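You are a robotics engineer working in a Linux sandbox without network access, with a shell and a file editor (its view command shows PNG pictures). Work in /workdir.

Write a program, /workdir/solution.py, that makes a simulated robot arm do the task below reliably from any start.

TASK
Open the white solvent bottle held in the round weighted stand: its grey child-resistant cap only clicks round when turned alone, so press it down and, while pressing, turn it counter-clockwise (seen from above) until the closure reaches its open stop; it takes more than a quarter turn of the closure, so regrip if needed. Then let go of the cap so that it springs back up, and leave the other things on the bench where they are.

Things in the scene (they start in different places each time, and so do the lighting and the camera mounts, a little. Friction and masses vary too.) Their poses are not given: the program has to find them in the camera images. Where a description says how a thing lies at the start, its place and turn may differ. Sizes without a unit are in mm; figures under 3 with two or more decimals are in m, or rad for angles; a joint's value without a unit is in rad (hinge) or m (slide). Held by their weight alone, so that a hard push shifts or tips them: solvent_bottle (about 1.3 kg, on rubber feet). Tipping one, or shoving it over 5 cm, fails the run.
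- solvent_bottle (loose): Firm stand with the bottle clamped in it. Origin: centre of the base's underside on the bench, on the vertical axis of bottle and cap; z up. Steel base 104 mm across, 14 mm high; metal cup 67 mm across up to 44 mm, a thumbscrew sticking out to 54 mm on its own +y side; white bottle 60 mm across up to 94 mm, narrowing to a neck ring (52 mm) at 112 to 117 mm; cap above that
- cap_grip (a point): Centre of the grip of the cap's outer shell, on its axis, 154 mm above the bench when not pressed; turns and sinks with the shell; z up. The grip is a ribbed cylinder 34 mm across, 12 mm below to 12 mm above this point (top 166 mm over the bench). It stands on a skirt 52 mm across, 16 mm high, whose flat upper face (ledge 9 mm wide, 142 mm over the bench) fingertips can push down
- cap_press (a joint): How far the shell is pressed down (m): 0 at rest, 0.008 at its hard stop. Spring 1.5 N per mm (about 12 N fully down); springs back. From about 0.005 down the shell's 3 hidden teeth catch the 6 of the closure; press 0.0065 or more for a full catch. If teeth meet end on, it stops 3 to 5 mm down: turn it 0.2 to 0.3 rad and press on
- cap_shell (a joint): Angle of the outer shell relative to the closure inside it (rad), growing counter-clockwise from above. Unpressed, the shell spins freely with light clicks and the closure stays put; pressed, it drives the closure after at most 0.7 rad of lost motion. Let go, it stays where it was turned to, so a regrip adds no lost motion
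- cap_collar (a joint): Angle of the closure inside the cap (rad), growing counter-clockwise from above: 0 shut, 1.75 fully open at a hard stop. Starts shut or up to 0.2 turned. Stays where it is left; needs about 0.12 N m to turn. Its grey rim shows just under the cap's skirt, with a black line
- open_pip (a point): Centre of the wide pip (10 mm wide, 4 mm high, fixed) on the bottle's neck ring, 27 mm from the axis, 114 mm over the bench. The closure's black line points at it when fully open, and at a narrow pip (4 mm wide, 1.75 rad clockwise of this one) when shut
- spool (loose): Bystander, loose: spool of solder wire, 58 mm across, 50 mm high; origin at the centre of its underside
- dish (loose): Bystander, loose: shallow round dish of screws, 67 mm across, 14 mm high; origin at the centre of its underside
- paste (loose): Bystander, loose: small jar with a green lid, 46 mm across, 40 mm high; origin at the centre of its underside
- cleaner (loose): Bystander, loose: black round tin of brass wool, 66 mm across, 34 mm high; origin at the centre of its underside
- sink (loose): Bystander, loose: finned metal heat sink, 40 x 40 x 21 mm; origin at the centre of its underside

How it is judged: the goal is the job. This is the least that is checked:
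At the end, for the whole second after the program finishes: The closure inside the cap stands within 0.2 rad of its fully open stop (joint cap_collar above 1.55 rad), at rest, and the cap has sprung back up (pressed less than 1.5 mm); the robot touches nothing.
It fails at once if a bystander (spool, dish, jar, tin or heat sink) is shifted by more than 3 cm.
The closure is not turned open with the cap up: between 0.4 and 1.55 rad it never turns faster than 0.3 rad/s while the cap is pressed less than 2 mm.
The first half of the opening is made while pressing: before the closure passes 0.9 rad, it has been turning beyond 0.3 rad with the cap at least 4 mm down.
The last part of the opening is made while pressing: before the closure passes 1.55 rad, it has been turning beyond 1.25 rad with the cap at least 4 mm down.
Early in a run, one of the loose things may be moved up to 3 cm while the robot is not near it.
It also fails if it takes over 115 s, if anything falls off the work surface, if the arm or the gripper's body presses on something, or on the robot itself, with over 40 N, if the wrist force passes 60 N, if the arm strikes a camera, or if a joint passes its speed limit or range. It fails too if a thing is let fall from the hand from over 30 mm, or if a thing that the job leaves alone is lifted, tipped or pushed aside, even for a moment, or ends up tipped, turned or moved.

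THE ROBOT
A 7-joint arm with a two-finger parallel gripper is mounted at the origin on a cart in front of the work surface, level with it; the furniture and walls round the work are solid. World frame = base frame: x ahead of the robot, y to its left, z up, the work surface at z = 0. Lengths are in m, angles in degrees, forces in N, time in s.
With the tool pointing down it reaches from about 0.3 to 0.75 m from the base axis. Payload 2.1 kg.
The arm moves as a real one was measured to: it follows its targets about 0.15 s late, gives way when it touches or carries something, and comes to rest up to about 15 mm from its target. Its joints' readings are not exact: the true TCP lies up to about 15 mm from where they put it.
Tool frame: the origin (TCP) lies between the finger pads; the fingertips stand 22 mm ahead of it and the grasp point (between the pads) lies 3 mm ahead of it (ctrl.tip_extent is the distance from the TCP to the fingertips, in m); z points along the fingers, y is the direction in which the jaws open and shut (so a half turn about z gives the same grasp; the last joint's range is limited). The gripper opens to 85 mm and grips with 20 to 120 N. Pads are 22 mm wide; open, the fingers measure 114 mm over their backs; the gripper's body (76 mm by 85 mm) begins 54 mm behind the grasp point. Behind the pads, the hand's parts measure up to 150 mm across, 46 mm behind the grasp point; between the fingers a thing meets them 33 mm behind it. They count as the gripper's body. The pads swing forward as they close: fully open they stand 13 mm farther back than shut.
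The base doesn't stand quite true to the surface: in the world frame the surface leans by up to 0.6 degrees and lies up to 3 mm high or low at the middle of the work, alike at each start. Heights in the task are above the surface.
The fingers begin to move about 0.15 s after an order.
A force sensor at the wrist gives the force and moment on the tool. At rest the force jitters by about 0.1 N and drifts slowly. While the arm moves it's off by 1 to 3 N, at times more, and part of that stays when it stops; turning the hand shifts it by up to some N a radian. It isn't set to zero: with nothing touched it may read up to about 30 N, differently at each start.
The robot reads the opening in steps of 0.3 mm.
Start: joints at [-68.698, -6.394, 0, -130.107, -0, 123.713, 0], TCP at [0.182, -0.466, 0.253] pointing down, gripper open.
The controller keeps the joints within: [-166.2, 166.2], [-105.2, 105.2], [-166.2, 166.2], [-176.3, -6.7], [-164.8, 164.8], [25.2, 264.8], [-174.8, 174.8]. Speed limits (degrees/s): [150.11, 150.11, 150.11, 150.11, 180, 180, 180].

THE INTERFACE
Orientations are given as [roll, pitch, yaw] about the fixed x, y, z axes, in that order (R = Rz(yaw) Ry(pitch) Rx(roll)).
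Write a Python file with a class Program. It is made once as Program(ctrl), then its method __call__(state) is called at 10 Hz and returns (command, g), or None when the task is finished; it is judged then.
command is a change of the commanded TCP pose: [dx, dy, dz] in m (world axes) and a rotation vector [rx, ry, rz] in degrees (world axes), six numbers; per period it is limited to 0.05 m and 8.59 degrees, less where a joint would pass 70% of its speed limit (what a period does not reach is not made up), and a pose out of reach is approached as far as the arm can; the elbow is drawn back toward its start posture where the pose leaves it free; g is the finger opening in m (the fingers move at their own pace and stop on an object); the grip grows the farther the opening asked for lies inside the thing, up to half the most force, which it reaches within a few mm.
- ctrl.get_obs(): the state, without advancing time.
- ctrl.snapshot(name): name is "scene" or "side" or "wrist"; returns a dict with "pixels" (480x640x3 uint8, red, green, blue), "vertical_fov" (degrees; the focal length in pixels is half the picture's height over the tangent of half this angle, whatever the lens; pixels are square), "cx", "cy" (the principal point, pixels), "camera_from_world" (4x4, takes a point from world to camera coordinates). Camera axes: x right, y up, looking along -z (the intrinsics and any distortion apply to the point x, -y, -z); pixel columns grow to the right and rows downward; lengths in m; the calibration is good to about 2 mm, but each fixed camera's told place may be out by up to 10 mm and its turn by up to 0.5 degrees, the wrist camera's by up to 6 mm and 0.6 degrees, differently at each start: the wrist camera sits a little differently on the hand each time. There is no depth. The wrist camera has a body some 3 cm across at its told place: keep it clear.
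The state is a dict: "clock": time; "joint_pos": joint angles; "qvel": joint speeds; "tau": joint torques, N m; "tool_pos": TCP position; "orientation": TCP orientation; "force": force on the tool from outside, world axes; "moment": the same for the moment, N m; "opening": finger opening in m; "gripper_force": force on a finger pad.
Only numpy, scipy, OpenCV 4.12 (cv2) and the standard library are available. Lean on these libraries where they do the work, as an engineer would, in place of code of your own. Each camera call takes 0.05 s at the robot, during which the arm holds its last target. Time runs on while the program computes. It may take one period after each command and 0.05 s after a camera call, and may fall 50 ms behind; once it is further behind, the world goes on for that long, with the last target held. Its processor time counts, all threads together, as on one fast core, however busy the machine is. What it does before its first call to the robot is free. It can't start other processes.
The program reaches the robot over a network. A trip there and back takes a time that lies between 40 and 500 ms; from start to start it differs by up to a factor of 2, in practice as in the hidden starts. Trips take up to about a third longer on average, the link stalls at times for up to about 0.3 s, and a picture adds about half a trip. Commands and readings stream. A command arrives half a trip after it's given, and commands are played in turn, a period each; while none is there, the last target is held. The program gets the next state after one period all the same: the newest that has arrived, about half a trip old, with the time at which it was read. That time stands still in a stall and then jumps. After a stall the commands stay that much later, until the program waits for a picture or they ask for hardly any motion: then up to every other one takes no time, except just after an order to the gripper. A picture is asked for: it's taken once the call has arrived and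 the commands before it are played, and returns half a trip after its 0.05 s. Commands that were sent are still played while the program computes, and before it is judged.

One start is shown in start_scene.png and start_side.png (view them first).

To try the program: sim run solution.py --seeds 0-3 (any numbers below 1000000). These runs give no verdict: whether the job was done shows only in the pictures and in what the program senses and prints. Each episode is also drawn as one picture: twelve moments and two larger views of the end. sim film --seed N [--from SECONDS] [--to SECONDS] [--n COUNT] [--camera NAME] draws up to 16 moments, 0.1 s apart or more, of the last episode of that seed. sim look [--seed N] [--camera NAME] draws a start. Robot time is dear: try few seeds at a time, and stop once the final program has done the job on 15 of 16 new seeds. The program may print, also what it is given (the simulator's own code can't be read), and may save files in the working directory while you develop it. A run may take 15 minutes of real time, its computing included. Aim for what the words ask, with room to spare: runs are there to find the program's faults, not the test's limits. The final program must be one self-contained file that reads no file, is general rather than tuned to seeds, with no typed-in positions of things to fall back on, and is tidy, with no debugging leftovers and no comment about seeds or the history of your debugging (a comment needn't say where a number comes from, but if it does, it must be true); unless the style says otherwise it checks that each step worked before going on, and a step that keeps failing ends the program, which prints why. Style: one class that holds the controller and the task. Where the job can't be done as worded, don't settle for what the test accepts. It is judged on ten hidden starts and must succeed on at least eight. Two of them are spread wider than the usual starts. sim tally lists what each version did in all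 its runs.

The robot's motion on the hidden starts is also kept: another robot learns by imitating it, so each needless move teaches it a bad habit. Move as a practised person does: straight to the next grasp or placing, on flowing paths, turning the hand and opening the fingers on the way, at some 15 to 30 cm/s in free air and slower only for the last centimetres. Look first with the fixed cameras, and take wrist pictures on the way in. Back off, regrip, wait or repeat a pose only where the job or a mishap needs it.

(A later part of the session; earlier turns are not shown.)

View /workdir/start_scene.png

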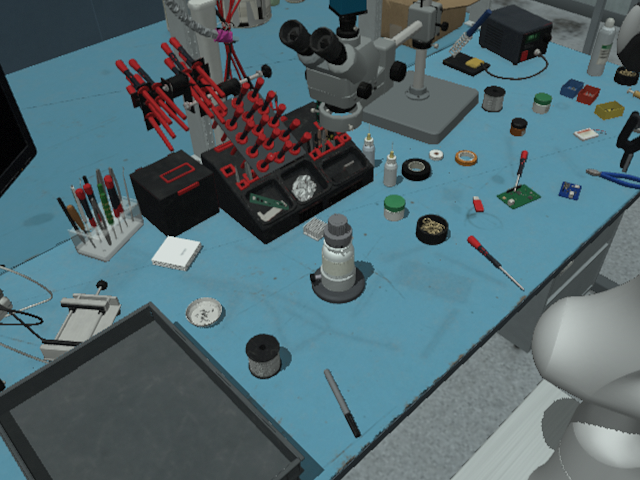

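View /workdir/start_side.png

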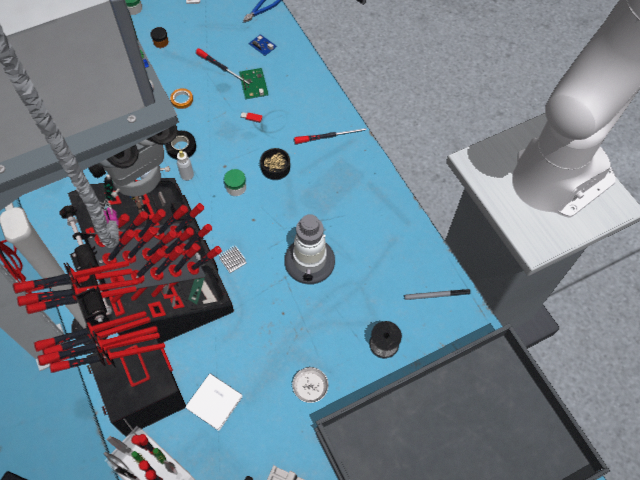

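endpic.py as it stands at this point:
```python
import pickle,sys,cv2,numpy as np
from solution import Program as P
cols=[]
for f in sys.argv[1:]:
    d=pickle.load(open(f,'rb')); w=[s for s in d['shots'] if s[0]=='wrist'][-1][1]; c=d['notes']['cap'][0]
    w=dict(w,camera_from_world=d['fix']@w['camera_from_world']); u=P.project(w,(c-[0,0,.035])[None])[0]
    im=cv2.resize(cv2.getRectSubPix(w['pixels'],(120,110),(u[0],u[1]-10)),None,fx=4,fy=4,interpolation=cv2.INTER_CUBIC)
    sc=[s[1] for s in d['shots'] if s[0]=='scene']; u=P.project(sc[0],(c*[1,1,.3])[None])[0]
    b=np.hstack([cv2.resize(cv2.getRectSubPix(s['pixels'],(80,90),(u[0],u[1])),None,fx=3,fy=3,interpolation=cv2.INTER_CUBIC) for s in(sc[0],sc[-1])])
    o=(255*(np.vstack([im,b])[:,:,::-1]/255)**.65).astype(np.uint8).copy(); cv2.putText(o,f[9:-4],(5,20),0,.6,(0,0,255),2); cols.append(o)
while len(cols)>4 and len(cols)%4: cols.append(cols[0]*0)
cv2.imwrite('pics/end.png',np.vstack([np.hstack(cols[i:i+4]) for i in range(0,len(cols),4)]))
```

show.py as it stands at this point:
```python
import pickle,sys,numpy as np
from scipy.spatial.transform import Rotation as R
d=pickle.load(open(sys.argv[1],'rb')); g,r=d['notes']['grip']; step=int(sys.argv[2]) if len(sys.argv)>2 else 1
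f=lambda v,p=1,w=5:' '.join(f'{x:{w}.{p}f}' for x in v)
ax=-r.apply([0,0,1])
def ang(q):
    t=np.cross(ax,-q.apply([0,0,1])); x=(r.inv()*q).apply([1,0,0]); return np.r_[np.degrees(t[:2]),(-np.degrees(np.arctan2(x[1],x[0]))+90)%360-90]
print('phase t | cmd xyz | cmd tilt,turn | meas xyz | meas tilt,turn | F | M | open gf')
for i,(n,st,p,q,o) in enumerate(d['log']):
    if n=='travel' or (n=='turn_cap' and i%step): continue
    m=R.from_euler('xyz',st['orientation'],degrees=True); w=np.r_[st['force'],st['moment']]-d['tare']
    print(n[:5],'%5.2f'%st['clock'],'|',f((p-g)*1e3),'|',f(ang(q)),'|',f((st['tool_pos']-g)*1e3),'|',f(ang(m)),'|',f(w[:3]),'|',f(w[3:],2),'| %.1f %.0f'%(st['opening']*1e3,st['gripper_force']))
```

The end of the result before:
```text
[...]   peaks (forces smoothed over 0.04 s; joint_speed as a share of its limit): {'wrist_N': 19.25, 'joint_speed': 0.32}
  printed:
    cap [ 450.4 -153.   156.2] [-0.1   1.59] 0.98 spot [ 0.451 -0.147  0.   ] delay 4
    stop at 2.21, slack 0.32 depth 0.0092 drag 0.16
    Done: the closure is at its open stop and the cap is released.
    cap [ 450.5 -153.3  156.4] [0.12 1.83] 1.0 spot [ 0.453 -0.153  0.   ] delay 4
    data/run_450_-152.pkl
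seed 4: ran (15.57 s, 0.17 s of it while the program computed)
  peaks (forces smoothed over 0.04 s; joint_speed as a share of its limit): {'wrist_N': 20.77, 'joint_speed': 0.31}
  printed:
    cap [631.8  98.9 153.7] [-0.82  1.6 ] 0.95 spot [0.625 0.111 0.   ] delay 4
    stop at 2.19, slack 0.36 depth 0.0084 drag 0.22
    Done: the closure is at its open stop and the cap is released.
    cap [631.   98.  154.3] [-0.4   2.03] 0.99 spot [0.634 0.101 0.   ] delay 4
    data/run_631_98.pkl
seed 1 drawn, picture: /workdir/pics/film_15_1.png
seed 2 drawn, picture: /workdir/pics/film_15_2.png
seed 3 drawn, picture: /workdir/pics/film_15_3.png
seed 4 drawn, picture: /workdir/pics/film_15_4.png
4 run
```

```bash
cd /workdir; python3 endpic.py data/run_542_-18.pkl data/run_591_-9.pkl data/run_450_-152.pkl data/run_631_98.pkl; python3 show.py data/run_542_-18.pkl;  python3 show.py data/run_631_98.pkl 2
```

```bash
cd /workdir; python3 show.py data/run_591_-9.pkl 3;  python3 show.py data/run_450_-152.pkl 2
```

View /workdir/pics/end.png

```text
phase t | cmd xyz | cmd tilt,turn | meas xyz | meas tilt,turn | F | M | open gf
reach  4.03 |  -1.3   7.6  55.0 |   1.9   0.5   0.0 | -31.5 -15.1  65.0 |   2.0   0.4   1.3 |   0.3   1.5  -0.7 |  0.00 -0.04  0.00 | 85.1 0
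reach  4.57 |  -0.9   5.5  50.9 |   1.4   0.0   0.0 |  -4.6   8.3  54.5 |   2.5   0.8   1.0 |   0.3  -0.3  -0.2 | -0.07 -0.03  0.01 | 85.1 0
reach  4.67 |  -0.4   2.4  43.5 |   0.6  -0.7  -0.0 |  -4.5   8.6  54.6 |   2.5   0.8   1.0 |   0.1  -0.4  -0.2 | -0.08 -0.01  0.00 | 85.1 0
reach  4.77 |  -0.0   0.3  36.2 |   0.0  -1.1  -0.0 |  -4.5   9.0  54.6 |   2.5   0.8   1.0 |   0.1   0.0  -0.2 | -0.07 -0.02 -0.00 | 85.1 0
reach  4.86 |   0.0   0.0  29.4 |  -0.0  -1.2  -0.0 |  -4.5   9.0  54.5 |   2.5   0.8   1.0 |   0.1  -0.0  -0.0 | -0.07 -0.02 -0.00 | 85.1 0
reach  4.95 |   0.0   0.0  23.2 |  -0.0  -1.2  -0.0 |  -4.6   8.2  54.4 |   2.4   0.8   1.0 |  -0.1  -0.5  -0.0 | -0.06 -0.03  0.00 | 73.9 0
reach  5.08 |   0.0   0.0  17.6 |  -0.0  -1.2  -0.0 |  -4.2   5.5  52.4 |   1.8   0.7   1.0 |  -0.1   0.1   0.7 | -0.04 -0.02 -0.00 | 57.0 0
reach  5.17 |   0.0   0.0  12.8 |  -0.0  -1.2  -0.0 |  -3.6   2.7  45.9 |   1.2   0.4   1.0 |   0.0  -0.7   0.7 | -0.05 -0.02 -0.00 | 55.9 0
reach  5.23 |   0.0   0.0   8.7 |  -0.0  -1.2  -0.0 |  -3.6   1.6  40.6 |   0.9   0.2   1.0 |   0.4   0.7  -0.2 | -0.06 -0.01  0.00 | 55.9 0
reach  5.38 |   1.5  -0.3   5.5 |  -0.3  -1.2  -0.0 |  -3.8   0.8  28.6 |   0.7   0.1   1.0 |  -0.2  -0.4  -1.0 | -0.03 -0.00  0.01 | 55.9 0
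reach  5.46 |   2.3  -0.6   3.5 |  -0.4  -1.2  -0.0 |  -3.5   0.9  23.4 |   0.6   0.0   1.0 |   0.1  -0.3  -0.2 | -0.03 -0.00 -0.00 | 55.9 0
reach  5.58 |   2.6  -0.7   3.0 |  -0.5  -1.2  -0.0 |  -3.1   0.9  17.7 |   0.6  -0.0   1.0 |   0.6  -0.2   0.0 | -0.03 -0.00 -0.00 | 55.9 0
reach  5.65 |   2.8  -0.8   3.0 |  -0.5  -1.2  -0.0 |  -3.0   0.9  14.6 |   0.6  -0.0   1.0 |   0.4  -0.1  -0.4 | -0.01 -0.00 -0.01 | 55.9 0
reach  5.77 |   3.4  -0.9   3.0 |  -0.6  -1.2  -0.0 |  -2.8   0.7  10.1 |   0.5  -0.1   1.0 |  -0.1  -0.1  -0.1 | -0.03  0.01  0.00 | 55.9 0
reach  5.87 |   3.8  -0.9   3.0 |  -0.7  -1.2  -0.0 |  -2.0   0.4   7.0 |   0.3  -0.1   1.0 |   0.3  -0.2  -0.0 | -0.02 -0.01 -0.00 | 55.9 0
reach  5.97 |   3.8  -1.0   1.2 |  -0.7  -1.2  -0.0 |  -1.2   0.4   4.5 |   0.2  -0.2   1.0 |  -0.5  -0.2  -0.2 | -0.01 -0.00 -0.00 | 55.9 0
grip_  6.07 |   3.8  -1.0   1.2 |  -0.7  -1.2  -0.0 |  -1.0   0.3   3.5 |   0.1  -0.2   1.0 |   0.2  -0.3   0.1 | -0.00 -0.01  0.01 | 55.9 0
grip_  6.17 |   3.8  -1.0   1.2 |  -0.7  -1.2  -0.0 |  -0.8   0.1   3.3 |   0.0  -0.2   1.0 |  -0.1  -0.2   0.1 | -0.02 -0.00 -0.00 | 55.9 0
grip_  6.26 |   3.8  -1.0   1.2 |  -0.7  -1.2  -0.0 |  -0.6   0.0   3.2 |  -0.1  -0.2   1.0 |  -0.1   0.0   0.2 | -0.01  0.01 -0.01 | 55.9 0
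grip_  6.36 |   3.8  -1.0   1.2 |  -0.7  -1.2  -0.0 |  -0.5   0.0   3.1 |  -0.1  -0.2   1.0 |  -0.1   0.0  -0.1 |  0.00  0.00 -0.00 | 55.9 0
grip_  6.47 |   3.8  -1.0   1.2 |  -0.7  -1.2  -0.0 |  -0.6  -0.2   2.9 |  -0.2  -0.2   1.0 |   0.2  -0.1  -0.0 | -0.00 -0.00  0.01 | 55.9 0
grip_  6.58 |   3.8  -1.0   1.2 |  -0.7  -1.2  -0.0 |  -0.6  -0.4   2.6 |  -0.2  -0.2   1.0 |  -0.1   0.1   0.1 | -0.00 -0.00 -0.00 | 45.4 0
press  6.67 |   3.8  -1.0   0.9 |  -0.7  -1.2  -0.0 |   0.2  -0.4   2.6 |  -0.3  -0.4   1.0 |   0.8   1.1   1.6 |  0.50  0.02  0.01 | 31.9 59
press  6.76 |   3.8  -1.0  -1.6 |  -0.7  -1.2  -0.0 |   0.3  -0.2   2.5 |  -0.3  -0.4   1.0 |  -0.6   0.4   1.6 |  0.14  0.29  0.00 | 31.9 59
press  6.88 |   3.8  -1.0  -6.9 |  -0.7  -1.2  -0.0 |   0.2  -0.2   2.4 |  -0.4  -0.4   1.0 |   0.1   0.5   1.5 |  0.10  0.11 -0.01 | 31.9 59
press  6.97 |   3.8  -1.0 -13.4 |  -0.7  -1.2  -0.0 |   0.2  -0.2   2.3 |  -0.4  -0.3   1.1 |   0.3   0.5   1.7 |  0.11  0.03 -0.01 | 31.9 59
press  7.04 |   3.8  -1.0 -18.7 |  -0.7  -1.2  -0.0 |   0.2  -0.2   2.2 |  -0.5  -0.3   1.1 |   0.5   0.8   1.7 |  0.23  0.04 -0.00 | 31.9 59
press  7.17 |   3.8  -1.0 -21.2 |  -0.7  -1.2  -0.0 |   0.3  -0.2   2.2 |  -0.5  -0.3   1.1 |   0.2   0.8   1.8 |  0.27  0.06 -0.00 | 31.9 59
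press  7.28 |   3.8  -1.0 -21.6 |  -0.7  -1.2  -0.0 |   0.3  -0.1   1.8 |  -0.6  -0.3   1.1 |   0.1   0.4   2.6 |  0.25  0.12  0.00 | 31.9 59
press  7.37 |   3.8  -1.0 -22.4 |  -0.7  -1.2  -0.0 |   0.3  -0.1  -0.1 |  -0.6  -0.3   1.1 |  -1.3   0.6   5.7 |  0.24  0.37 -0.01 | 31.9 60
turn_  7.47 |   3.8  -1.0 -23.1 |  -0.7  -1.2   1.4 |   0.5  -0.2  -3.4 |  -0.5  -0.2   1.1 |  -2.0   0.6  10.3 |  0.26  0.75 -0.01 | 31.9 60
turn_  7.56 |   3.8  -1.0 -22.0 |  -0.7  -1.2   4.3 |   0.7  -0.2  -5.1 |  -0.5  -0.2   1.1 |  -6.4   1.2  18.0 |  0.34  1.91 -0.03 | 31.9 61
turn_  7.64 |   3.8  -1.0 -21.3 |  -0.7  -1.2   8.6 |   0.6  -0.1  -5.1 |  -0.6  -0.2   1.1 |  -5.5   0.8  18.4 |  0.17  1.68 -0.01 | 31.9 61
turn_  7.76 |   3.8  -1.0 -20.5 |  -0.7  -1.2  14.3 |   0.5  -0.1  -5.2 |  -0.6  -0.2   1.1 |  -5.4   0.9  19.8 |  0.24  1.69 -0.03 | 31.9 61
turn_  7.84 |   3.8  -1.0 -19.9 |  -0.7  -1.2  20.0 |   0.5  -0.1  -5.2 |  -0.7  -0.2   1.1 |  -5.5   1.4  20.4 |  0.29  1.69 -0.03 | 31.9 61
turn_  7.97 |   3.8  -1.0 -19.3 |  -0.7  -1.2  25.8 |   0.6  -0.0  -5.2 |  -0.7  -0.2   1.2 |  -5.2   0.4  20.2 |  0.05  1.68 -0.04 | 31.9 61
turn_  8.07 |   3.8  -1.0 -18.8 |  -0.7  -1.2  31.5 |   0.6   0.0  -5.2 |  -0.8  -0.2   2.6 |  -5.9   0.8  19.6 |  0.02  1.66 -0.05 | 31.9 61
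turn_  8.16 |   3.8  -1.0 -18.5 |  -0.7  -1.2  37.2 |   0.6  -0.0  -5.1 |  -0.8  -0.2   5.3 |  -4.6   0.6  18.5 |  0.12  1.61 -0.04 | 31.9 61
turn_  8.27 |   3.8  -1.0 -18.3 |  -0.7  -1.2  43.0 |   0.6  -0.0  -5.1 |  -0.8  -0.2  10.2 |  -5.3   0.6  17.9 |  0.10  1.54 -0.04 | 31.9 61
turn_  8.37 |   3.8  -1.0 -18.0 |  -0.7  -1.2  48.7 |   0.6  -0.0  -5.1 |  -0.8  -0.2  15.6 |  -5.2   0.7  18.0 |  0.07  1.53 -0.05 | 31.9 61
turn_  8.47 |   3.8  -1.0 -18.2 |  -0.7  -1.2  54.4 |   0.6  -0.0  -5.1 |  -0.8  -0.2  21.6 |  -4.3   0.9  16.0 |  0.06  1.51 -0.07 | 31.9 61
turn_  8.57 |   3.8  -1.0 -18.3 |  -0.7  -1.2  60.2 |   0.7  -0.0  -5.0 |  -0.8  -0.2  27.3 |  -4.3   1.2  16.0 |  0.09  1.56 -0.18 | 31.9 61
turn_  8.66 |   3.8  -1.0 -18.3 |  -0.7  -1.2  65.9 |   0.7  -0.0  -5.0 |  -0.8  -0.2  31.9 |  -5.2   1.3  15.8 |  0.12  1.51 -0.19 | 31.9 61
turn_  8.78 |   3.8  -1.0 -18.3 |  -0.7  -1.2  71.6 |   0.7  -0.0  -5.0 |  -0.8  -0.2  38.5 |  -4.4   1.1  15.9 |  0.11  1.53 -0.21 | 31.9 61
turn_  8.88 |   3.8  -1.0 -18.3 |  -0.7  -1.2  77.3 |   0.7  -0.0  -5.0 |  -0.8  -0.2  44.2 |  -4.8   1.0  15.9 |  0.12  1.51 -0.21 | 31.9 61
turn_  8.97 |   3.8  -1.0 -18.4 |  -0.7  -1.2  82.8 |   0.7  -0.0  -5.0 |  -0.8  -0.2  49.4 |  -4.9   1.1  15.6 |  0.15  1.53 -0.21 | 31.9 61
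turn_  9.07 |   3.8  -1.0 -18.5 |  -0.7  -1.2  87.6 |   0.7  -0.0  -5.0 |  -0.8  -0.2  55.6 |  -5.0   1.3  15.6 |  0.15  1.55 -0.22 | 31.9 61
turn_  9.16 |   3.8  -1.0 -18.4 |  -0.7  -1.2  91.7 |   0.7  -0.0  -5.0 |  -0.8  -0.2  60.4 |  -4.8   1.9  16.2 |  0.17  1.55 -0.22 | 31.9 61
turn_  9.23 |   3.8  -1.0 -18.3 |  -0.7  -1.2  95.1 |   0.7  -0.0  -5.0 |  -0.8  -0.2  64.7 |  -4.4   1.9  16.3 |  0.18  1.57 -0.22 | 31.9 61
turn_  9.33 |   3.8  -1.0 -18.3 |  -0.7  -1.2  97.9 |   0.7  -0.0  -5.0 |  -0.8  -0.2  70.5 |  -5.0   2.0  16.1 |  0.25  1.59 -0.23 | 31.9 61
turn_  9.47 |   3.8  -1.0 -18.4 |  -0.7  -1.2 100.1 |   0.7  -0.1  -5.0 |  -0.8  -0.2  77.9 |  -5.3   3.0  15.7 |  0.30  1.62 -0.21 | 31.9 61
turn_  9.57 |   3.8  -1.0 -18.2 |  -0.7  -1.2 101.7 |   0.7  -0.1  -5.0 |  -0.8  -0.2  83.0 |  -5.0   3.0  16.6 |  0.31  1.65 -0.22 | 31.9 61
turn_  9.68 |   3.8  -1.0 -18.3 |  -0.7  -1.2 102.8 |   0.7  -0.1  -5.0 |  -0.8  -0.2  87.8 |  -4.8   2.7  15.9 |  0.30  1.67 -0.22 | 31.9 61
turn_  9.78 |   3.8  -1.0 -18.1 |  -0.7  -1.2 103.9 |   0.7  -0.1  -5.0 |  -0.8  -0.2  91.6 |  -5.7   2.4  16.7 |  0.28  1.68 -0.22 | 31.9 61
turn_  9.86 |   3.8  -1.0 -18.0 |  -0.7  -1.2 105.0 |   0.7  -0.1  -5.0 |  -0.8  -0.2  94.3 |  -5.2   2.5  16.4 |  0.25  1.69 -0.21 | 31.9 61
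turn_  9.97 |   3.8  -1.0 -18.2 |  -0.7  -1.2 106.2 |   0.7  -0.1  -5.0 |  -0.8  -0.2  97.1 |  -5.7   2.6  15.7 |  0.23  1.71 -0.21 | 31.9 61
turn_ 10.05 |   3.8  -1.0 -18.0 |  -0.7  -1.2 107.3 |   0.7  -0.1  -5.0 |  -0.8  -0.2  98.8 |  -4.9   2.9  16.9 |  0.21  1.71 -0.21 | 31.9 61
turn_ 10.17 |   3.8  -1.0 -17.7 |  -0.7  -1.2 108.4 |   0.7  -0.1  -5.0 |  -0.8  -0.2 100.6 |  -5.6   2.8  16.9 |  0.20  1.71 -0.21 | 31.9 61
turn_ 10.27 |   3.8  -1.0 -17.7 |  -0.7  -1.2 109.5 |   0.7  -0.1  -5.0 |  -0.8  -0.2 101.9 |  -5.2   2.3  16.6 |  0.19  1.72 -0.20 | 31.9 61
turn_ 10.38 |   3.8  -1.0 -17.7 |  -0.7  -1.2 109.9 |   0.7  -0.1  -5.0 |  -0.8  -0.2 103.2 |  -5.4   2.9  16.5 |  0.27  1.73 -0.21 | 31.9 61
turn_ 10.47 |   3.8  -1.0 -17.6 |  -0.7  -1.2 109.9 |   0.7  -0.1  -5.0 |  -0.8  -0.2 104.3 |  -5.5   3.2  16.4 |  0.34  1.74 -0.21 | 31.9 61
turn_ 10.57 |   3.8  -1.0 -17.7 |  -0.7  -1.2 110.9 |   0.7  -0.2  -5.0 |  -0.8  -0.2 105.4 |  -5.7   3.6  15.9 |  0.43  1.74 -0.21 | 31.9 61
turn_ 10.65 |   3.8  -1.0 -17.7 |  -0.7  -1.2 111.9 |   0.7  -0.2  -5.0 |  -0.8  -0.2 106.4 |  -5.6   3.6  16.0 |  0.46  1.75 -0.21 | 31.9 61
turn_ 10.77 |   3.8  -1.0 -17.6 |  -0.7  -1.2 113.0 |   0.7  -0.2  -5.0 |  -0.8  -0.2 107.7 |  -5.9   3.8  16.0 |  0.50  1.76 -0.20 | 31.9 61
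turn_ 10.87 |   3.8  -1.0 -17.6 |  -0.7  -1.2 113.8 |   0.7  -0.2  -5.0 |  -0.8  -0.2 108.3 |  -6.0   3.9  16.2 |  0.52  1.78 -0.21 | 31.9 61
turn_ 10.97 |   3.8  -1.0 -17.5 |  -0.7  -1.2 114.3 |   0.7  -0.2  -5.0 |  -0.9  -0.2 108.8 |  -5.6   3.8  16.5 |  0.50  1.80 -0.21 | 31.9 61
turn_ 11.03 |   3.8  -1.0 -17.4 |  -0.7  -1.2 114.7 |   0.7  -0.2  -5.0 |  -0.9  -0.2 109.2 |  -6.0   3.9  16.5 |  0.54  1.81 -0.21 | 31.9 61
turn_ 11.17 |   3.8  -1.0 -17.4 |  -0.7  -1.2 115.8 |   0.7  -0.2  -5.0 |  -0.9  -0.2 110.3 |  -5.9   3.8  16.3 |  0.56  1.81 -0.22 | 31.9 61
turn_ 11.26 |   3.8  -1.0 -17.3 |  -0.7  -1.2 116.7 |   0.7  -0.2  -5.0 |  -0.9  -0.2 111.3 |  -5.9   4.1  16.4 |  0.60  1.82 -0.21 | 31.9 61
turn_ 11.37 |   3.8  -1.0 -17.2 |  -0.7  -1.2 117.7 |   0.7  -0.2  -5.0 |  -1.0  -0.2 112.3 |  -5.8   4.3  16.4 |  0.62  1.83 -0.22 | 31.9 61
turn_ 11.45 |   3.8  -1.0 -17.2 |  -0.7  -1.2 118.3 |   0.7  -0.1  -5.0 |  -1.0  -0.2 112.8 |  -5.9   3.9  16.0 |  0.61  1.83 -0.21 | 31.9 61
turn_ 11.57 |   3.8  -1.0 -17.3 |  -0.7  -1.2 119.0 |   0.7  -0.1  -4.9 |  -1.0  -0.2 113.5 |  -6.0   4.1  16.0 |  0.60  1.82 -0.21 | 31.9 61
turn_ 11.65 |   3.8  -1.0 -17.3 |  -0.7  -1.2 119.6 |   0.7  -0.1  -4.9 |  -1.0  -0.2 114.1 |  -6.1   3.8  16.0 |  0.60  1.82 -0.20 | 31.9 61
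turn_ 11.78 |   3.8  -1.0 -17.3 |  -0.7  -1.2 120.7 |   0.7  -0.2  -4.9 |  -1.0  -0.2 115.3 |  -6.0   4.3  15.7 |  0.60  1.79 -0.20 | 31.9 61
turn_ 11.88 |   3.8  -1.0 -17.3 |  -0.7  -1.2 121.8 |   0.7  -0.2  -4.9 |  -1.0  -0.2 116.2 |  -6.2   4.1  16.1 |  0.59  1.77 -0.21 | 31.9 61
turn_ 11.97 |   3.8  -1.0 -17.3 |  -0.7  -1.2 122.5 |   0.7  -0.2  -4.9 |  -1.0  -0.2 116.9 |  -5.6   3.8  16.0 |  0.59  1.75 -0.20 | 31.9 61
turn_ 12.03 |   3.8  -1.0 -17.3 |  -0.7  -1.2 122.9 |   0.7  -0.2  -4.9 |  -1.0  -0.2 117.3 |  -5.5   3.9  16.0 |  0.58  1.77 -0.21 | 31.9 61
turn_ 12.18 |   3.8  -1.0 -17.3 |  -0.7  -1.2 124.0 |   0.7  -0.2  -4.9 |  -1.0  -0.2 118.3 |  -6.0   4.2  15.9 |  0.57  1.74 -0.21 | 31.9 61
turn_ 12.28 |   3.8  -1.0 -17.4 |  -0.7  -1.2 124.9 |   0.7  -0.2  -4.9 |  -1.0  -0.2 119.3 |  -5.8   4.3  15.8 |  0.57  1.72 -0.20 | 31.9 61
turn_ 12.35 |   3.8  -1.0 -17.4 |  -0.7  -1.2 125.7 |   0.7  -0.2  -4.9 |  -0.9  -0.2 120.0 |  -5.5   4.0  15.8 |  0.58  1.71 -0.19 | 31.9 61
turn_ 12.47 |   3.8  -1.0 -17.4 |  -0.7  -1.2 126.7 |   0.7  -0.2  -4.9 |  -0.9  -0.2 121.0 |  -6.0   4.2  16.0 |  0.57  1.68 -0.20 | 31.9 61
turn_ 12.55 |   3.8  -1.0 -17.3 |  -0.7  -1.2 127.2 |   0.7  -0.2  -4.9 |  -0.9  -0.2 121.5 |  -5.6   4.3  16.3 |  0.57  1.68 -0.21 | 31.9 61
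turn_ 12.68 |   3.8  -1.0 -17.1 |  -0.7  -1.2 128.3 |   0.7  -0.2  -4.9 |  -0.9  -0.2 122.6 |  -5.7   4.5  16.5 |  0.56  1.67 -0.20 | 31.9 61
turn_ 12.78 |   3.8  -1.0 -17.2 |  -0.7  -1.2 129.2 |   0.7  -0.2  -4.9 |  -0.9  -0.2 123.5 |  -5.9   4.1  16.2 |  0.55  1.66 -0.20 | 31.9 61
turn_ 12.85 |   3.8  -1.0 -17.2 |  -0.7  -1.2 129.9 |   0.7  -0.2  -4.9 |  -0.9  -0.2 124.1 |  -5.5   4.4  15.9 |  0.55  1.65 -0.20 | 31.9 61
turn_ 12.97 |   3.8  -1.0 -17.2 |  -0.7  -1.2 131.0 |   0.7  -0.2  -4.9 |  -0.9  -0.2 125.2 |  -5.4   4.2  16.0 |  0.54  1.62 -0.27 | 31.9 61
turn_ 13.07 |   3.8  -1.0 -17.3 |  -0.7  -1.2 131.6 |   0.7  -0.2  -4.9 |  -0.9  -0.2 125.7 |  -5.5   4.2  15.8 |  0.55  1.59 -0.31 | 31.9 61
let_g 13.18 |   3.8  -1.0 -16.9 |  -0.7  -1.2 129.9 |   0.7  -0.2  -4.9 |  -0.9  -0.2 126.6 |  -5.5   4.4  15.8 |  0.53  1.55 -0.37 | 31.9 61
let_g 13.28 |   3.8  -1.0 -14.1 |  -0.7  -1.2 123.3 |   0.7  -0.2  -4.9 |  -0.9  -0.2 127.3 |  -5.1   4.5  15.6 |  0.54  1.51 -0.43 | 31.9 61
let_g 13.37 |   3.8  -1.0  -9.0 |  -0.7  -1.2 121.7 |   0.6  -0.2  -4.9 |  -0.9  -0.2 127.9 |  -5.0   4.4  15.8 |  0.53  1.48 -0.48 | 31.9 61
let_g 13.47 |   3.8  -1.0  -3.9 |  -0.7  -1.2 121.7 |   0.6  -0.3  -4.9 |  -0.9  -0.2 128.8 |  -5.7   4.1  15.8 |  0.53  1.53 -0.50 | 31.9 61
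let_g 13.56 |   3.8  -1.0  -1.1 |  -0.7  -1.2 121.7 |   0.6  -0.3  -4.9 |  -0.8  -0.2 129.3 |  -5.3   4.3  15.7 |  0.53  1.51 -0.48 | 31.9 61
let_g 13.67 |   3.8  -1.0  -0.8 |  -0.7  -1.2 121.7 |   0.6  -0.3  -4.9 |  -0.7  -0.2 129.0 |  -4.5   4.3  13.9 |  0.46  1.39 -0.34 | 31.9 61
let_g 13.78 |   3.8  -1.0  -0.8 |  -0.7  -1.2 121.7 |   0.6  -0.4  -4.7 |  -0.6  -0.2 126.4 |  -3.8   4.0  10.0 |  0.55  1.15 -0.14 | 31.9 60
let_g 13.88 |   3.8  -1.0  -0.2 |  -0.7  -1.2 121.7 |   0.8  -0.3  -4.1 |  -0.6  -0.3 124.4 |  -5.2   3.9   8.9 |  0.52  1.59 -0.12 | 31.9 60
let_g 13.97 |   3.8  -1.0   4.1 |  -0.7  -1.2 121.7 |   1.4  -0.3  -2.3 |  -0.6  -0.5 123.6 |  -7.2   4.2   8.1 |  0.50  2.16 -0.09 | 31.9 60
let_g 14.07 |   3.8  -1.0  13.8 |  -0.7  -1.2 121.7 |   1.8  -0.2  -0.3 |  -0.5  -0.6 123.3 |  -6.9   3.8   6.1 |  0.58  2.13 -0.07 | 31.9 60
let_g 14.18 |   3.8  -1.0  27.4 |  -0.7  -1.2 121.7 |   1.5  -0.3  -0.3 |  -0.5  -0.6 123.2 |  -6.2   4.2   6.1 |  0.56  1.94 -0.09 | 31.9 60
let_g 14.27 |   3.8  -1.0  40.9 |  -0.7  -1.2 121.7 |   1.5  -0.7  -0.3 |  -0.5  -0.6 123.1 |   0.1   2.1   1.0 | -0.12  0.04 -0.03 | 41.4 0
let_g 14.38 |   3.8  -1.0  50.7 |  -0.7  -1.2 121.7 |   1.4  -2.4  -0.3 |  -0.5  -0.6 122.9 |  -0.8   2.1  -0.0 | -0.09  0.18 -0.04 | 57.3 0
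let_g 14.47 |   3.8  -1.0  55.0 |  -0.7  -1.2 121.7 |   2.1  -3.0   0.3 |  -0.6  -0.7 122.9 |  -0.8   2.8  -1.1 | -0.08  0.17 -0.03 | 70.5 0
let_g 14.57 |   3.8  -1.0  55.5 |  -0.7  -1.2 121.7 |   6.3  -2.7   6.0 |  -0.6  -1.4 122.9 |  -1.0   3.1  -1.2 | -0.07  0.17 -0.03 | 84.4 0
 14.67 |   3.8  -1.0  55.5 |  -0.7  -1.2 121.7 |  10.1  -2.6  16.4 |  -0.7  -2.1 122.9 |   0.3   2.2  -0.7 | -0.06  0.14 -0.02 | 85.1 0
phase t | cmd xyz | cmd tilt,turn | meas xyz | meas tilt,turn | F | M | open gf
reach  4.22 |  -5.6   9.8  57.2 |   1.8   0.8  -0.0 | -26.2  -4.6  63.6 |   2.7  -0.9   1.4 |   1.4   0.6  -0.2 |  0.01 -0.06 -0.01 | 85.1 0
reach  4.87 |  -4.1   7.1  52.9 |   1.4   0.3  -0.0 |  -5.7  11.9  56.8 |   2.4  -0.2   1.2 |   0.5   0.4   0.2 | -0.07 -0.01 -0.00 | 85.1 0
reach  4.97 |  -1.7   3.1  45.3 |   0.7  -0.6  -0.0 |  -5.6  11.0  56.8 |   2.4  -0.2   1.1 |  -0.0   0.0  -0.2 | -0.09 -0.01  0.00 | 85.1 0
reach  5.06 |  -0.2   0.4  37.6 |   0.3  -1.1  -0.0 |  -5.5  10.8  56.8 |   2.4  -0.2   1.1 |   0.1   0.3  -0.3 | -0.06 -0.02  0.01 | 85.1 0
reach  5.15 |   0.0   0.0  30.5 |   0.2  -1.2  -0.0 |  -5.4  10.2  56.3 |   2.3  -0.2   1.1 |   0.0   0.8  -0.1 | -0.06 -0.01  0.01 | 76.3 0
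reach  5.27 |   0.0   0.0  24.1 |   0.2  -1.2  -0.0 |  -5.5   8.0  53.9 |   1.9  -0.0   1.0 |   0.5   0.1   0.7 | -0.04 -0.01  0.00 | 59.7 0
reach  5.37 |   0.0   0.0  18.3 |   0.2  -1.2  -0.0 |  -5.6   4.2  48.8 |   1.4   0.3   0.9 |  -0.8   0.5   0.4 | -0.06  0.00  0.00 | 55.9 0
reach  5.46 |   0.0   0.0  13.2 |   0.2  -1.2  -0.0 |  -4.6   1.2  41.7 |   0.9   0.3   0.9 |   0.0  -0.6  -0.1 | -0.08 -0.02  0.00 | 55.9 0
reach  5.53 |   0.0   0.0   9.0 |   0.2  -1.2  -0.0 |  -3.9   0.2  35.0 |   0.8   0.3   0.9 |   0.4  -0.1  -0.9 | -0.06 -0.03  0.00 | 55.9 0
reach  5.66 |   1.4  -0.2   5.6 |  -0.1  -1.3  -0.0 |  -3.4   0.4  25.0 |   0.7   0.3   1.0 |   0.2   0.7  -0.3 | -0.04 -0.02  0.00 | 55.9 0
reach  5.77 |   2.1  -0.4   3.6 |  -0.2  -1.3  -0.0 |  -3.1   0.7  18.7 |   0.6   0.2   1.0 |   0.2  -0.1   0.0 | -0.02 -0.02  0.00 | 55.9 0
reach  5.86 |   2.4  -0.4   3.0 |  -0.2  -1.4  -0.0 |  -3.0   0.4  14.5 |   0.5   0.2   1.1 |   0.0  -0.3  -0.2 | -0.02 -0.03 -0.00 | 55.9 0
reach  5.97 |   2.6  -0.2   3.0 |  -0.2  -1.3  -0.0 |  -2.8  -0.1  10.2 |   0.3   0.1   1.1 |   0.3  -0.3  -0.6 | -0.04 -0.00 -0.01 | 55.9 0
reach  6.06 |   2.9  -0.0   3.0 |  -0.2  -1.3  -0.0 |  -2.1  -0.3   7.2 |   0.2  -0.0   1.1 |   0.5   0.2  -0.5 | -0.02 -0.00 -0.01 | 55.9 0
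reach  6.17 |   3.1   0.0   3.0 |  -0.2  -1.3  -0.0 |  -1.3  -0.5   4.5 |   0.0  -0.1   1.1 |   0.2   0.1  -0.6 | -0.01 -0.01 -0.00 | 55.9 0
grip_  6.26 |   3.1   0.0   3.0 |  -0.2  -1.3  -0.0 |  -0.8  -0.7   3.4 |  -0.2  -0.2   1.1 |   0.2   0.1   0.0 | -0.00 -0.01 -0.01 | 55.9 0
grip_  6.33 |   3.1   0.0   3.0 |  -0.2  -1.3  -0.0 |  -0.5  -1.0   3.1 |  -0.3  -0.2   1.1 |  -0.2  -0.1   0.2 | -0.01 -0.01  0.00 | 55.9 0
grip_  6.46 |   3.1   0.0   3.0 |  -0.2  -1.3  -0.0 |  -0.2  -1.4   2.7 |  -0.5  -0.3   1.2 |  -0.1  -0.1  -0.1 | -0.00  0.00  0.00 | 55.9 0
grip_  6.57 |   3.1   0.0   3.0 |  -0.2  -1.3  -0.0 |   0.1  -1.8   2.4 |  -0.7  -0.4   1.2 |   0.1   0.3   0.1 |  0.00  0.00 -0.01 | 55.9 0
grip_  6.66 |   3.1   0.0   3.0 |  -0.2  -1.3  -0.0 |   0.3  -2.2   2.1 |  -0.9  -0.4   1.2 |   0.0  -0.1  -0.0 |  0.00 -0.00  0.01 | 48.8 0
press  6.77 |   3.1   0.0   2.7 |  -0.2  -1.3  -0.0 |   0.5  -2.6   1.8 |  -1.0  -0.5   1.2 |   1.4   0.6   1.4 |  0.09 -0.08 -0.01 | 32.9 22
press  6.86 |   3.1   0.0   0.1 |  -0.2  -1.3  -0.0 |   0.7  -2.4   1.7 |  -1.1  -0.5   1.1 |  -0.1   0.2   1.7 |  0.02  0.15 -0.00 | 32.2 59
press  6.97 |   3.1   0.0  -5.1 |  -0.2  -1.3  -0.0 |   0.7  -2.4   1.5 |  -1.1  -0.5   1.0 |  -0.1   0.0   2.0 | -0.00  0.21 -0.00 | 32.2 59
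press  7.06 |   3.1   0.0 -11.6 |  -0.2  -1.3  -0.0 |   0.7  -2.4   1.4 |  -1.1  -0.5   0.9 |  -0.5  -0.0   2.4 | -0.01  0.27 -0.01 | 32.2 59
press  7.16 |   3.1   0.0 -16.9 |  -0.2  -1.3  -0.0 |   0.7  -2.4   1.2 |  -1.2  -0.5   0.8 |  -0.3  -0.0   2.6 |  0.01  0.24 -0.00 | 32.2 60
press  7.27 |   3.1   0.0 -19.5 |  -0.2  -1.3  -0.0 |   0.7  -2.4   1.0 |  -1.2  -0.5   0.7 |  -0.4   0.3   3.0 |  0.04  0.22  0.00 | 32.2 60
press  7.35 |   3.1   0.0 -19.8 |  -0.2  -1.3  -0.0 |   0.7  -2.4   0.6 |  -1.2  -0.5   0.6 |  -0.3   0.3   3.8 |  0.06  0.26 -0.00 | 32.2 60
press  7.45 |   3.1   0.0 -20.3 |  -0.2  -1.3  -0.0 |   0.7  -2.4  -1.7 |  -1.3  -0.5   0.6 |  -1.2   0.2   6.7 |  0.02  0.41 -0.01 | 32.2 60
turn_  7.67 |   3.1   0.0 -20.7 |  -0.2  -1.3   4.3 |   0.7  -2.4  -5.5 |  -1.3  -0.5   0.5 |  -4.2  -0.2  15.3 | -0.17  1.33 -0.03 | 32.2 61
turn_  7.86 |   3.1   0.0 -20.2 |  -0.2  -1.3  14.3 |   0.7  -2.3  -5.6 |  -1.4  -0.5   0.4 |  -3.8  -0.1  16.6 | -0.13  1.25 -0.02 | 32.2 61
turn_  8.07 |   3.1   0.0 -20.3 |  -0.2  -1.3  25.8 |   0.7  -2.2  -5.5 |  -1.4  -0.6   2.4 |  -3.9  -0.9  16.1 | -0.19  1.19 -0.05 | 32.2 61
turn_  8.27 |   3.1   0.0 -20.8 |  -0.2  -1.3  37.2 |   1.1  -2.2  -5.4 |  -1.4  -0.6  10.2 |  -2.9   0.2  14.2 | -0.01  0.98 -0.04 | 32.2 61
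turn_  8.47 |   3.1   0.0 -21.8 |  -0.2  -1.3  48.7 |   1.4  -1.8  -5.4 |  -1.4  -0.7  21.0 |  -3.2   0.2  13.5 | -0.09  0.83 -0.05 | 32.2 61
turn_  8.67 |   3.1   0.0 -22.8 |  -0.2  -1.3  60.1 |   1.7  -1.5  -5.4 |  -1.1  -0.8  32.1 |  -1.1  -0.3  13.2 | -0.14  0.70 -0.19 | 32.2 61
turn_  8.87 |   3.1   0.0 -23.5 |  -0.2  -1.3  71.6 |   1.8  -1.2  -5.5 |  -0.7  -0.9  43.2 |  -1.2  -0.9  13.7 | -0.24  0.61 -0.19 | 32.2 61
turn_  9.05 |   3.1   0.0 -23.9 |  -0.2  -1.3  83.1 |   2.0  -0.9  -5.6 |  -0.5  -1.0  53.6 |  -1.8  -0.7  14.7 | -0.22  0.61 -0.19 | 32.2 61
turn_  9.27 |   3.1   0.0 -24.2 |  -0.2  -1.3  93.4 |   2.1  -0.4  -5.7 |  -0.4  -1.0  66.0 |  -0.2  -1.2  14.6 | -0.15  0.65 -0.21 | 32.2 61
turn_  9.46 |   3.1   0.0 -24.4 |  -0.2  -1.3 101.1 |   2.1   0.1  -5.7 |  -0.3  -1.0  76.9 |  -0.8  -0.5  15.4 | -0.06  0.67 -0.22 | 32.2 61
turn_  9.67 |   3.1   0.0 -24.3 |  -0.2  -1.3 106.1 |   2.0   0.5  -5.8 |  -0.2  -1.0  88.1 |  -0.7  -0.2  15.9 |  0.01  0.75 -0.22 | 32.2 61
turn_  9.86 |   3.1   0.0 -24.3 |  -0.2  -1.3 108.9 |   1.8   0.9  -5.8 |  -0.1  -1.0  96.3 |  -1.7  -0.4  16.1 |  0.05  0.83 -0.22 | 32.2 61
turn_ 10.03 |   3.1   0.0 -24.3 |  -0.2  -1.3 111.2 |   1.8   1.1  -5.8 |  -0.1  -1.0 101.9 |  -2.5   0.0  16.1 |  0.14  1.08 -0.23 | 32.2 61
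turn_ 10.25 |   3.1   0.0 -23.7 |  -0.2  -1.3 113.4 |   1.7   1.1  -5.9 |  -0.1  -1.0 106.2 |  -2.7   1.5  17.2 |  0.37  1.38 -0.22 | 32.2 61
turn_ 10.47 |   3.1   0.0 -23.1 |  -0.2  -1.3 115.7 |   1.7   1.3  -5.9 |  -0.1  -1.0 109.0 |  -3.4   0.5  18.0 |  0.25  1.54 -0.24 | 32.2 61
turn_ 10.65 |   3.1   0.0 -22.4 |  -0.2  -1.3 117.0 |   1.7   1.4  -5.9 |  -0.1  -1.0 111.2 |  -4.1   0.2  18.3 |  0.19  1.71 -0.24 | 32.2 61
turn_ 10.85 |   3.1   0.0 -21.1 |  -0.2  -1.3 119.2 |   1.6   1.5  -5.9 |  -0.2  -1.0 113.5 |  -4.9   0.9  19.5 |  0.25  1.99 -0.24 | 32.2 61
turn_ 11.06 |   3.1   0.0 -20.2 |  -0.2  -1.3 121.1 |   1.6   1.6  -5.9 |  -0.3  -1.0 115.3 |  -4.9   1.1  19.1 |  0.27  2.01 -0.24 | 32.2 61
turn_ 11.27 |   3.1   0.0 -19.6 |  -0.2  -1.3 123.2 |   1.5   1.7  -5.8 |  -0.3  -1.0 117.4 |  -4.6   0.9  18.1 |  0.29  1.97 -0.24 | 32.2 61
turn_ 11.44 |   3.1   0.0 -19.2 |  -0.2  -1.3 125.4 |   1.5   1.7  -5.7 |  -0.2  -1.0 119.2 |  -4.7   1.2  17.3 |  0.29  1.97 -0.24 | 32.2 61
turn_ 11.67 |   3.1   0.0 -19.1 |  -0.2  -1.3 127.7 |   1.4   1.8  -5.7 |  -0.2  -1.0 121.4 |  -4.3   1.2  16.6 |  0.29  2.00 -0.24 | 32.2 61
turn_ 11.87 |   3.1   0.0 -18.8 |  -0.2  -1.3 129.9 |   1.4   1.8  -5.7 |  -0.2  -1.0 123.6 |  -5.0   0.7  16.8 |  0.29  2.07 -0.25 | 32.2 61
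let_g 12.03 |   3.1   0.0 -18.1 |  -0.2  -1.3 129.4 |   1.3   1.9  -5.7 |  -0.2  -0.9 125.3 |  -4.8   0.6  16.6 |  0.28  2.11 -0.37 | 32.2 61
let_g 12.17 |   3.1   0.0 -14.9 |  -0.2  -1.3 122.9 |   1.3   1.9  -5.6 |  -0.1  -0.9 126.6 |  -4.9   1.1  16.9 |  0.30  2.11 -0.48 | 32.2 61
let_g 12.25 |   3.1   0.0  -8.8 |  -0.2  -1.3 121.3 |   1.3   1.9  -5.6 |  -0.1  -0.9 127.4 |  -4.0   1.6  15.8 |  0.27  1.90 -0.49 | 32.2 61
let_g 12.37 |   3.1   0.0  -2.7 |  -0.2  -1.3 121.3 |   1.3   1.8  -5.6 |  -0.1  -0.9 128.4 |  -3.4   1.3  16.2 |  0.36  1.72 -0.53 | 32.2 61
let_g 12.47 |   3.1   0.0   0.6 |  -0.2  -1.3 121.3 |   1.2   1.8  -5.6 |  -0.0  -0.9 128.3 |  -2.9   1.4  14.4 |  0.26  1.46 -0.41 | 32.2 61
let_g 12.56 |   3.1   0.0   1.0 |  -0.2  -1.3 121.3 |   1.2   1.6  -5.4 |   0.1  -0.8 126.4 |  -0.9   1.8  10.4 |  0.56  0.91 -0.19 | 32.2 60
let_g 12.67 |   3.1   0.0   1.0 |  -0.2  -1.3 121.3 |   1.4   1.6  -4.6 |   0.1  -0.9 124.1 |  -1.3   1.6   8.4 |  0.36  1.15 -0.16 | 32.2 60
let_g 12.75 |   3.1   0.0   1.5 |  -0.2  -1.3 121.3 |   1.9   1.8  -2.4 |   0.1  -1.1 123.3 |  -5.4   0.7   7.7 |  0.16  2.14 -0.13 | 32.2 60
let_g 12.85 |   3.1   0.0   5.9 |  -0.2  -1.3 121.3 |   1.8   1.7   0.1 |   0.2  -1.1 122.9 |  -3.9   0.9   4.0 |  0.27  1.83 -0.12 | 32.2 60
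let_g 12.97 |   3.1   0.0  15.7 |  -0.2  -1.3 121.3 |   1.7   1.7   0.5 |   0.2  -1.1 122.8 |  -3.1   1.3   3.5 |  0.35  1.63 -0.13 | 32.2 60
let_g 13.06 |   3.1   0.0  29.4 |  -0.2  -1.3 121.3 |   2.0   1.2   0.6 |   0.2  -1.1 122.7 |   2.4  -0.2   1.9 | -0.18 -0.24 -0.09 | 39.0 1
let_g 13.15 |   3.1   0.0  43.1 |  -0.2  -1.3 121.3 |   2.7  -0.9   0.9 |   0.0  -1.2 122.5 |   1.7  -0.1  -0.8 | -0.05  0.11 -0.09 | 52.5 0
let_g 13.24 |   3.1   0.0  52.9 |  -0.2  -1.3 121.3 |   3.1  -1.7   1.2 |  -0.0  -1.2 122.5 |   1.5   0.3  -0.5 | -0.04  0.12 -0.08 | 66.1 0
let_g 13.36 |   3.1   0.0  57.3 |  -0.2  -1.3 121.3 |   6.0  -0.8   5.7 |   0.0  -1.7 122.5 |   0.6   0.7  -1.4 | -0.01  0.12 -0.09 | 81.7 0
let_g 13.47 |   3.1   0.0  57.8 |  -0.2  -1.3 121.3 |   9.9   0.2  17.7 |   0.1  -2.5 122.5 |   2.2   0.1  -0.7 | -0.01  0.08 -0.10 | 85.1 0
 13.56 |   3.1   0.0  57.8 |  -0.2  -1.3 121.3 |  10.9   0.2  32.0 |   0.0  -2.7 122.3 |   2.0   0.4  -0.5 | -0.01  0.10 -0.09 | 85.1 0
```

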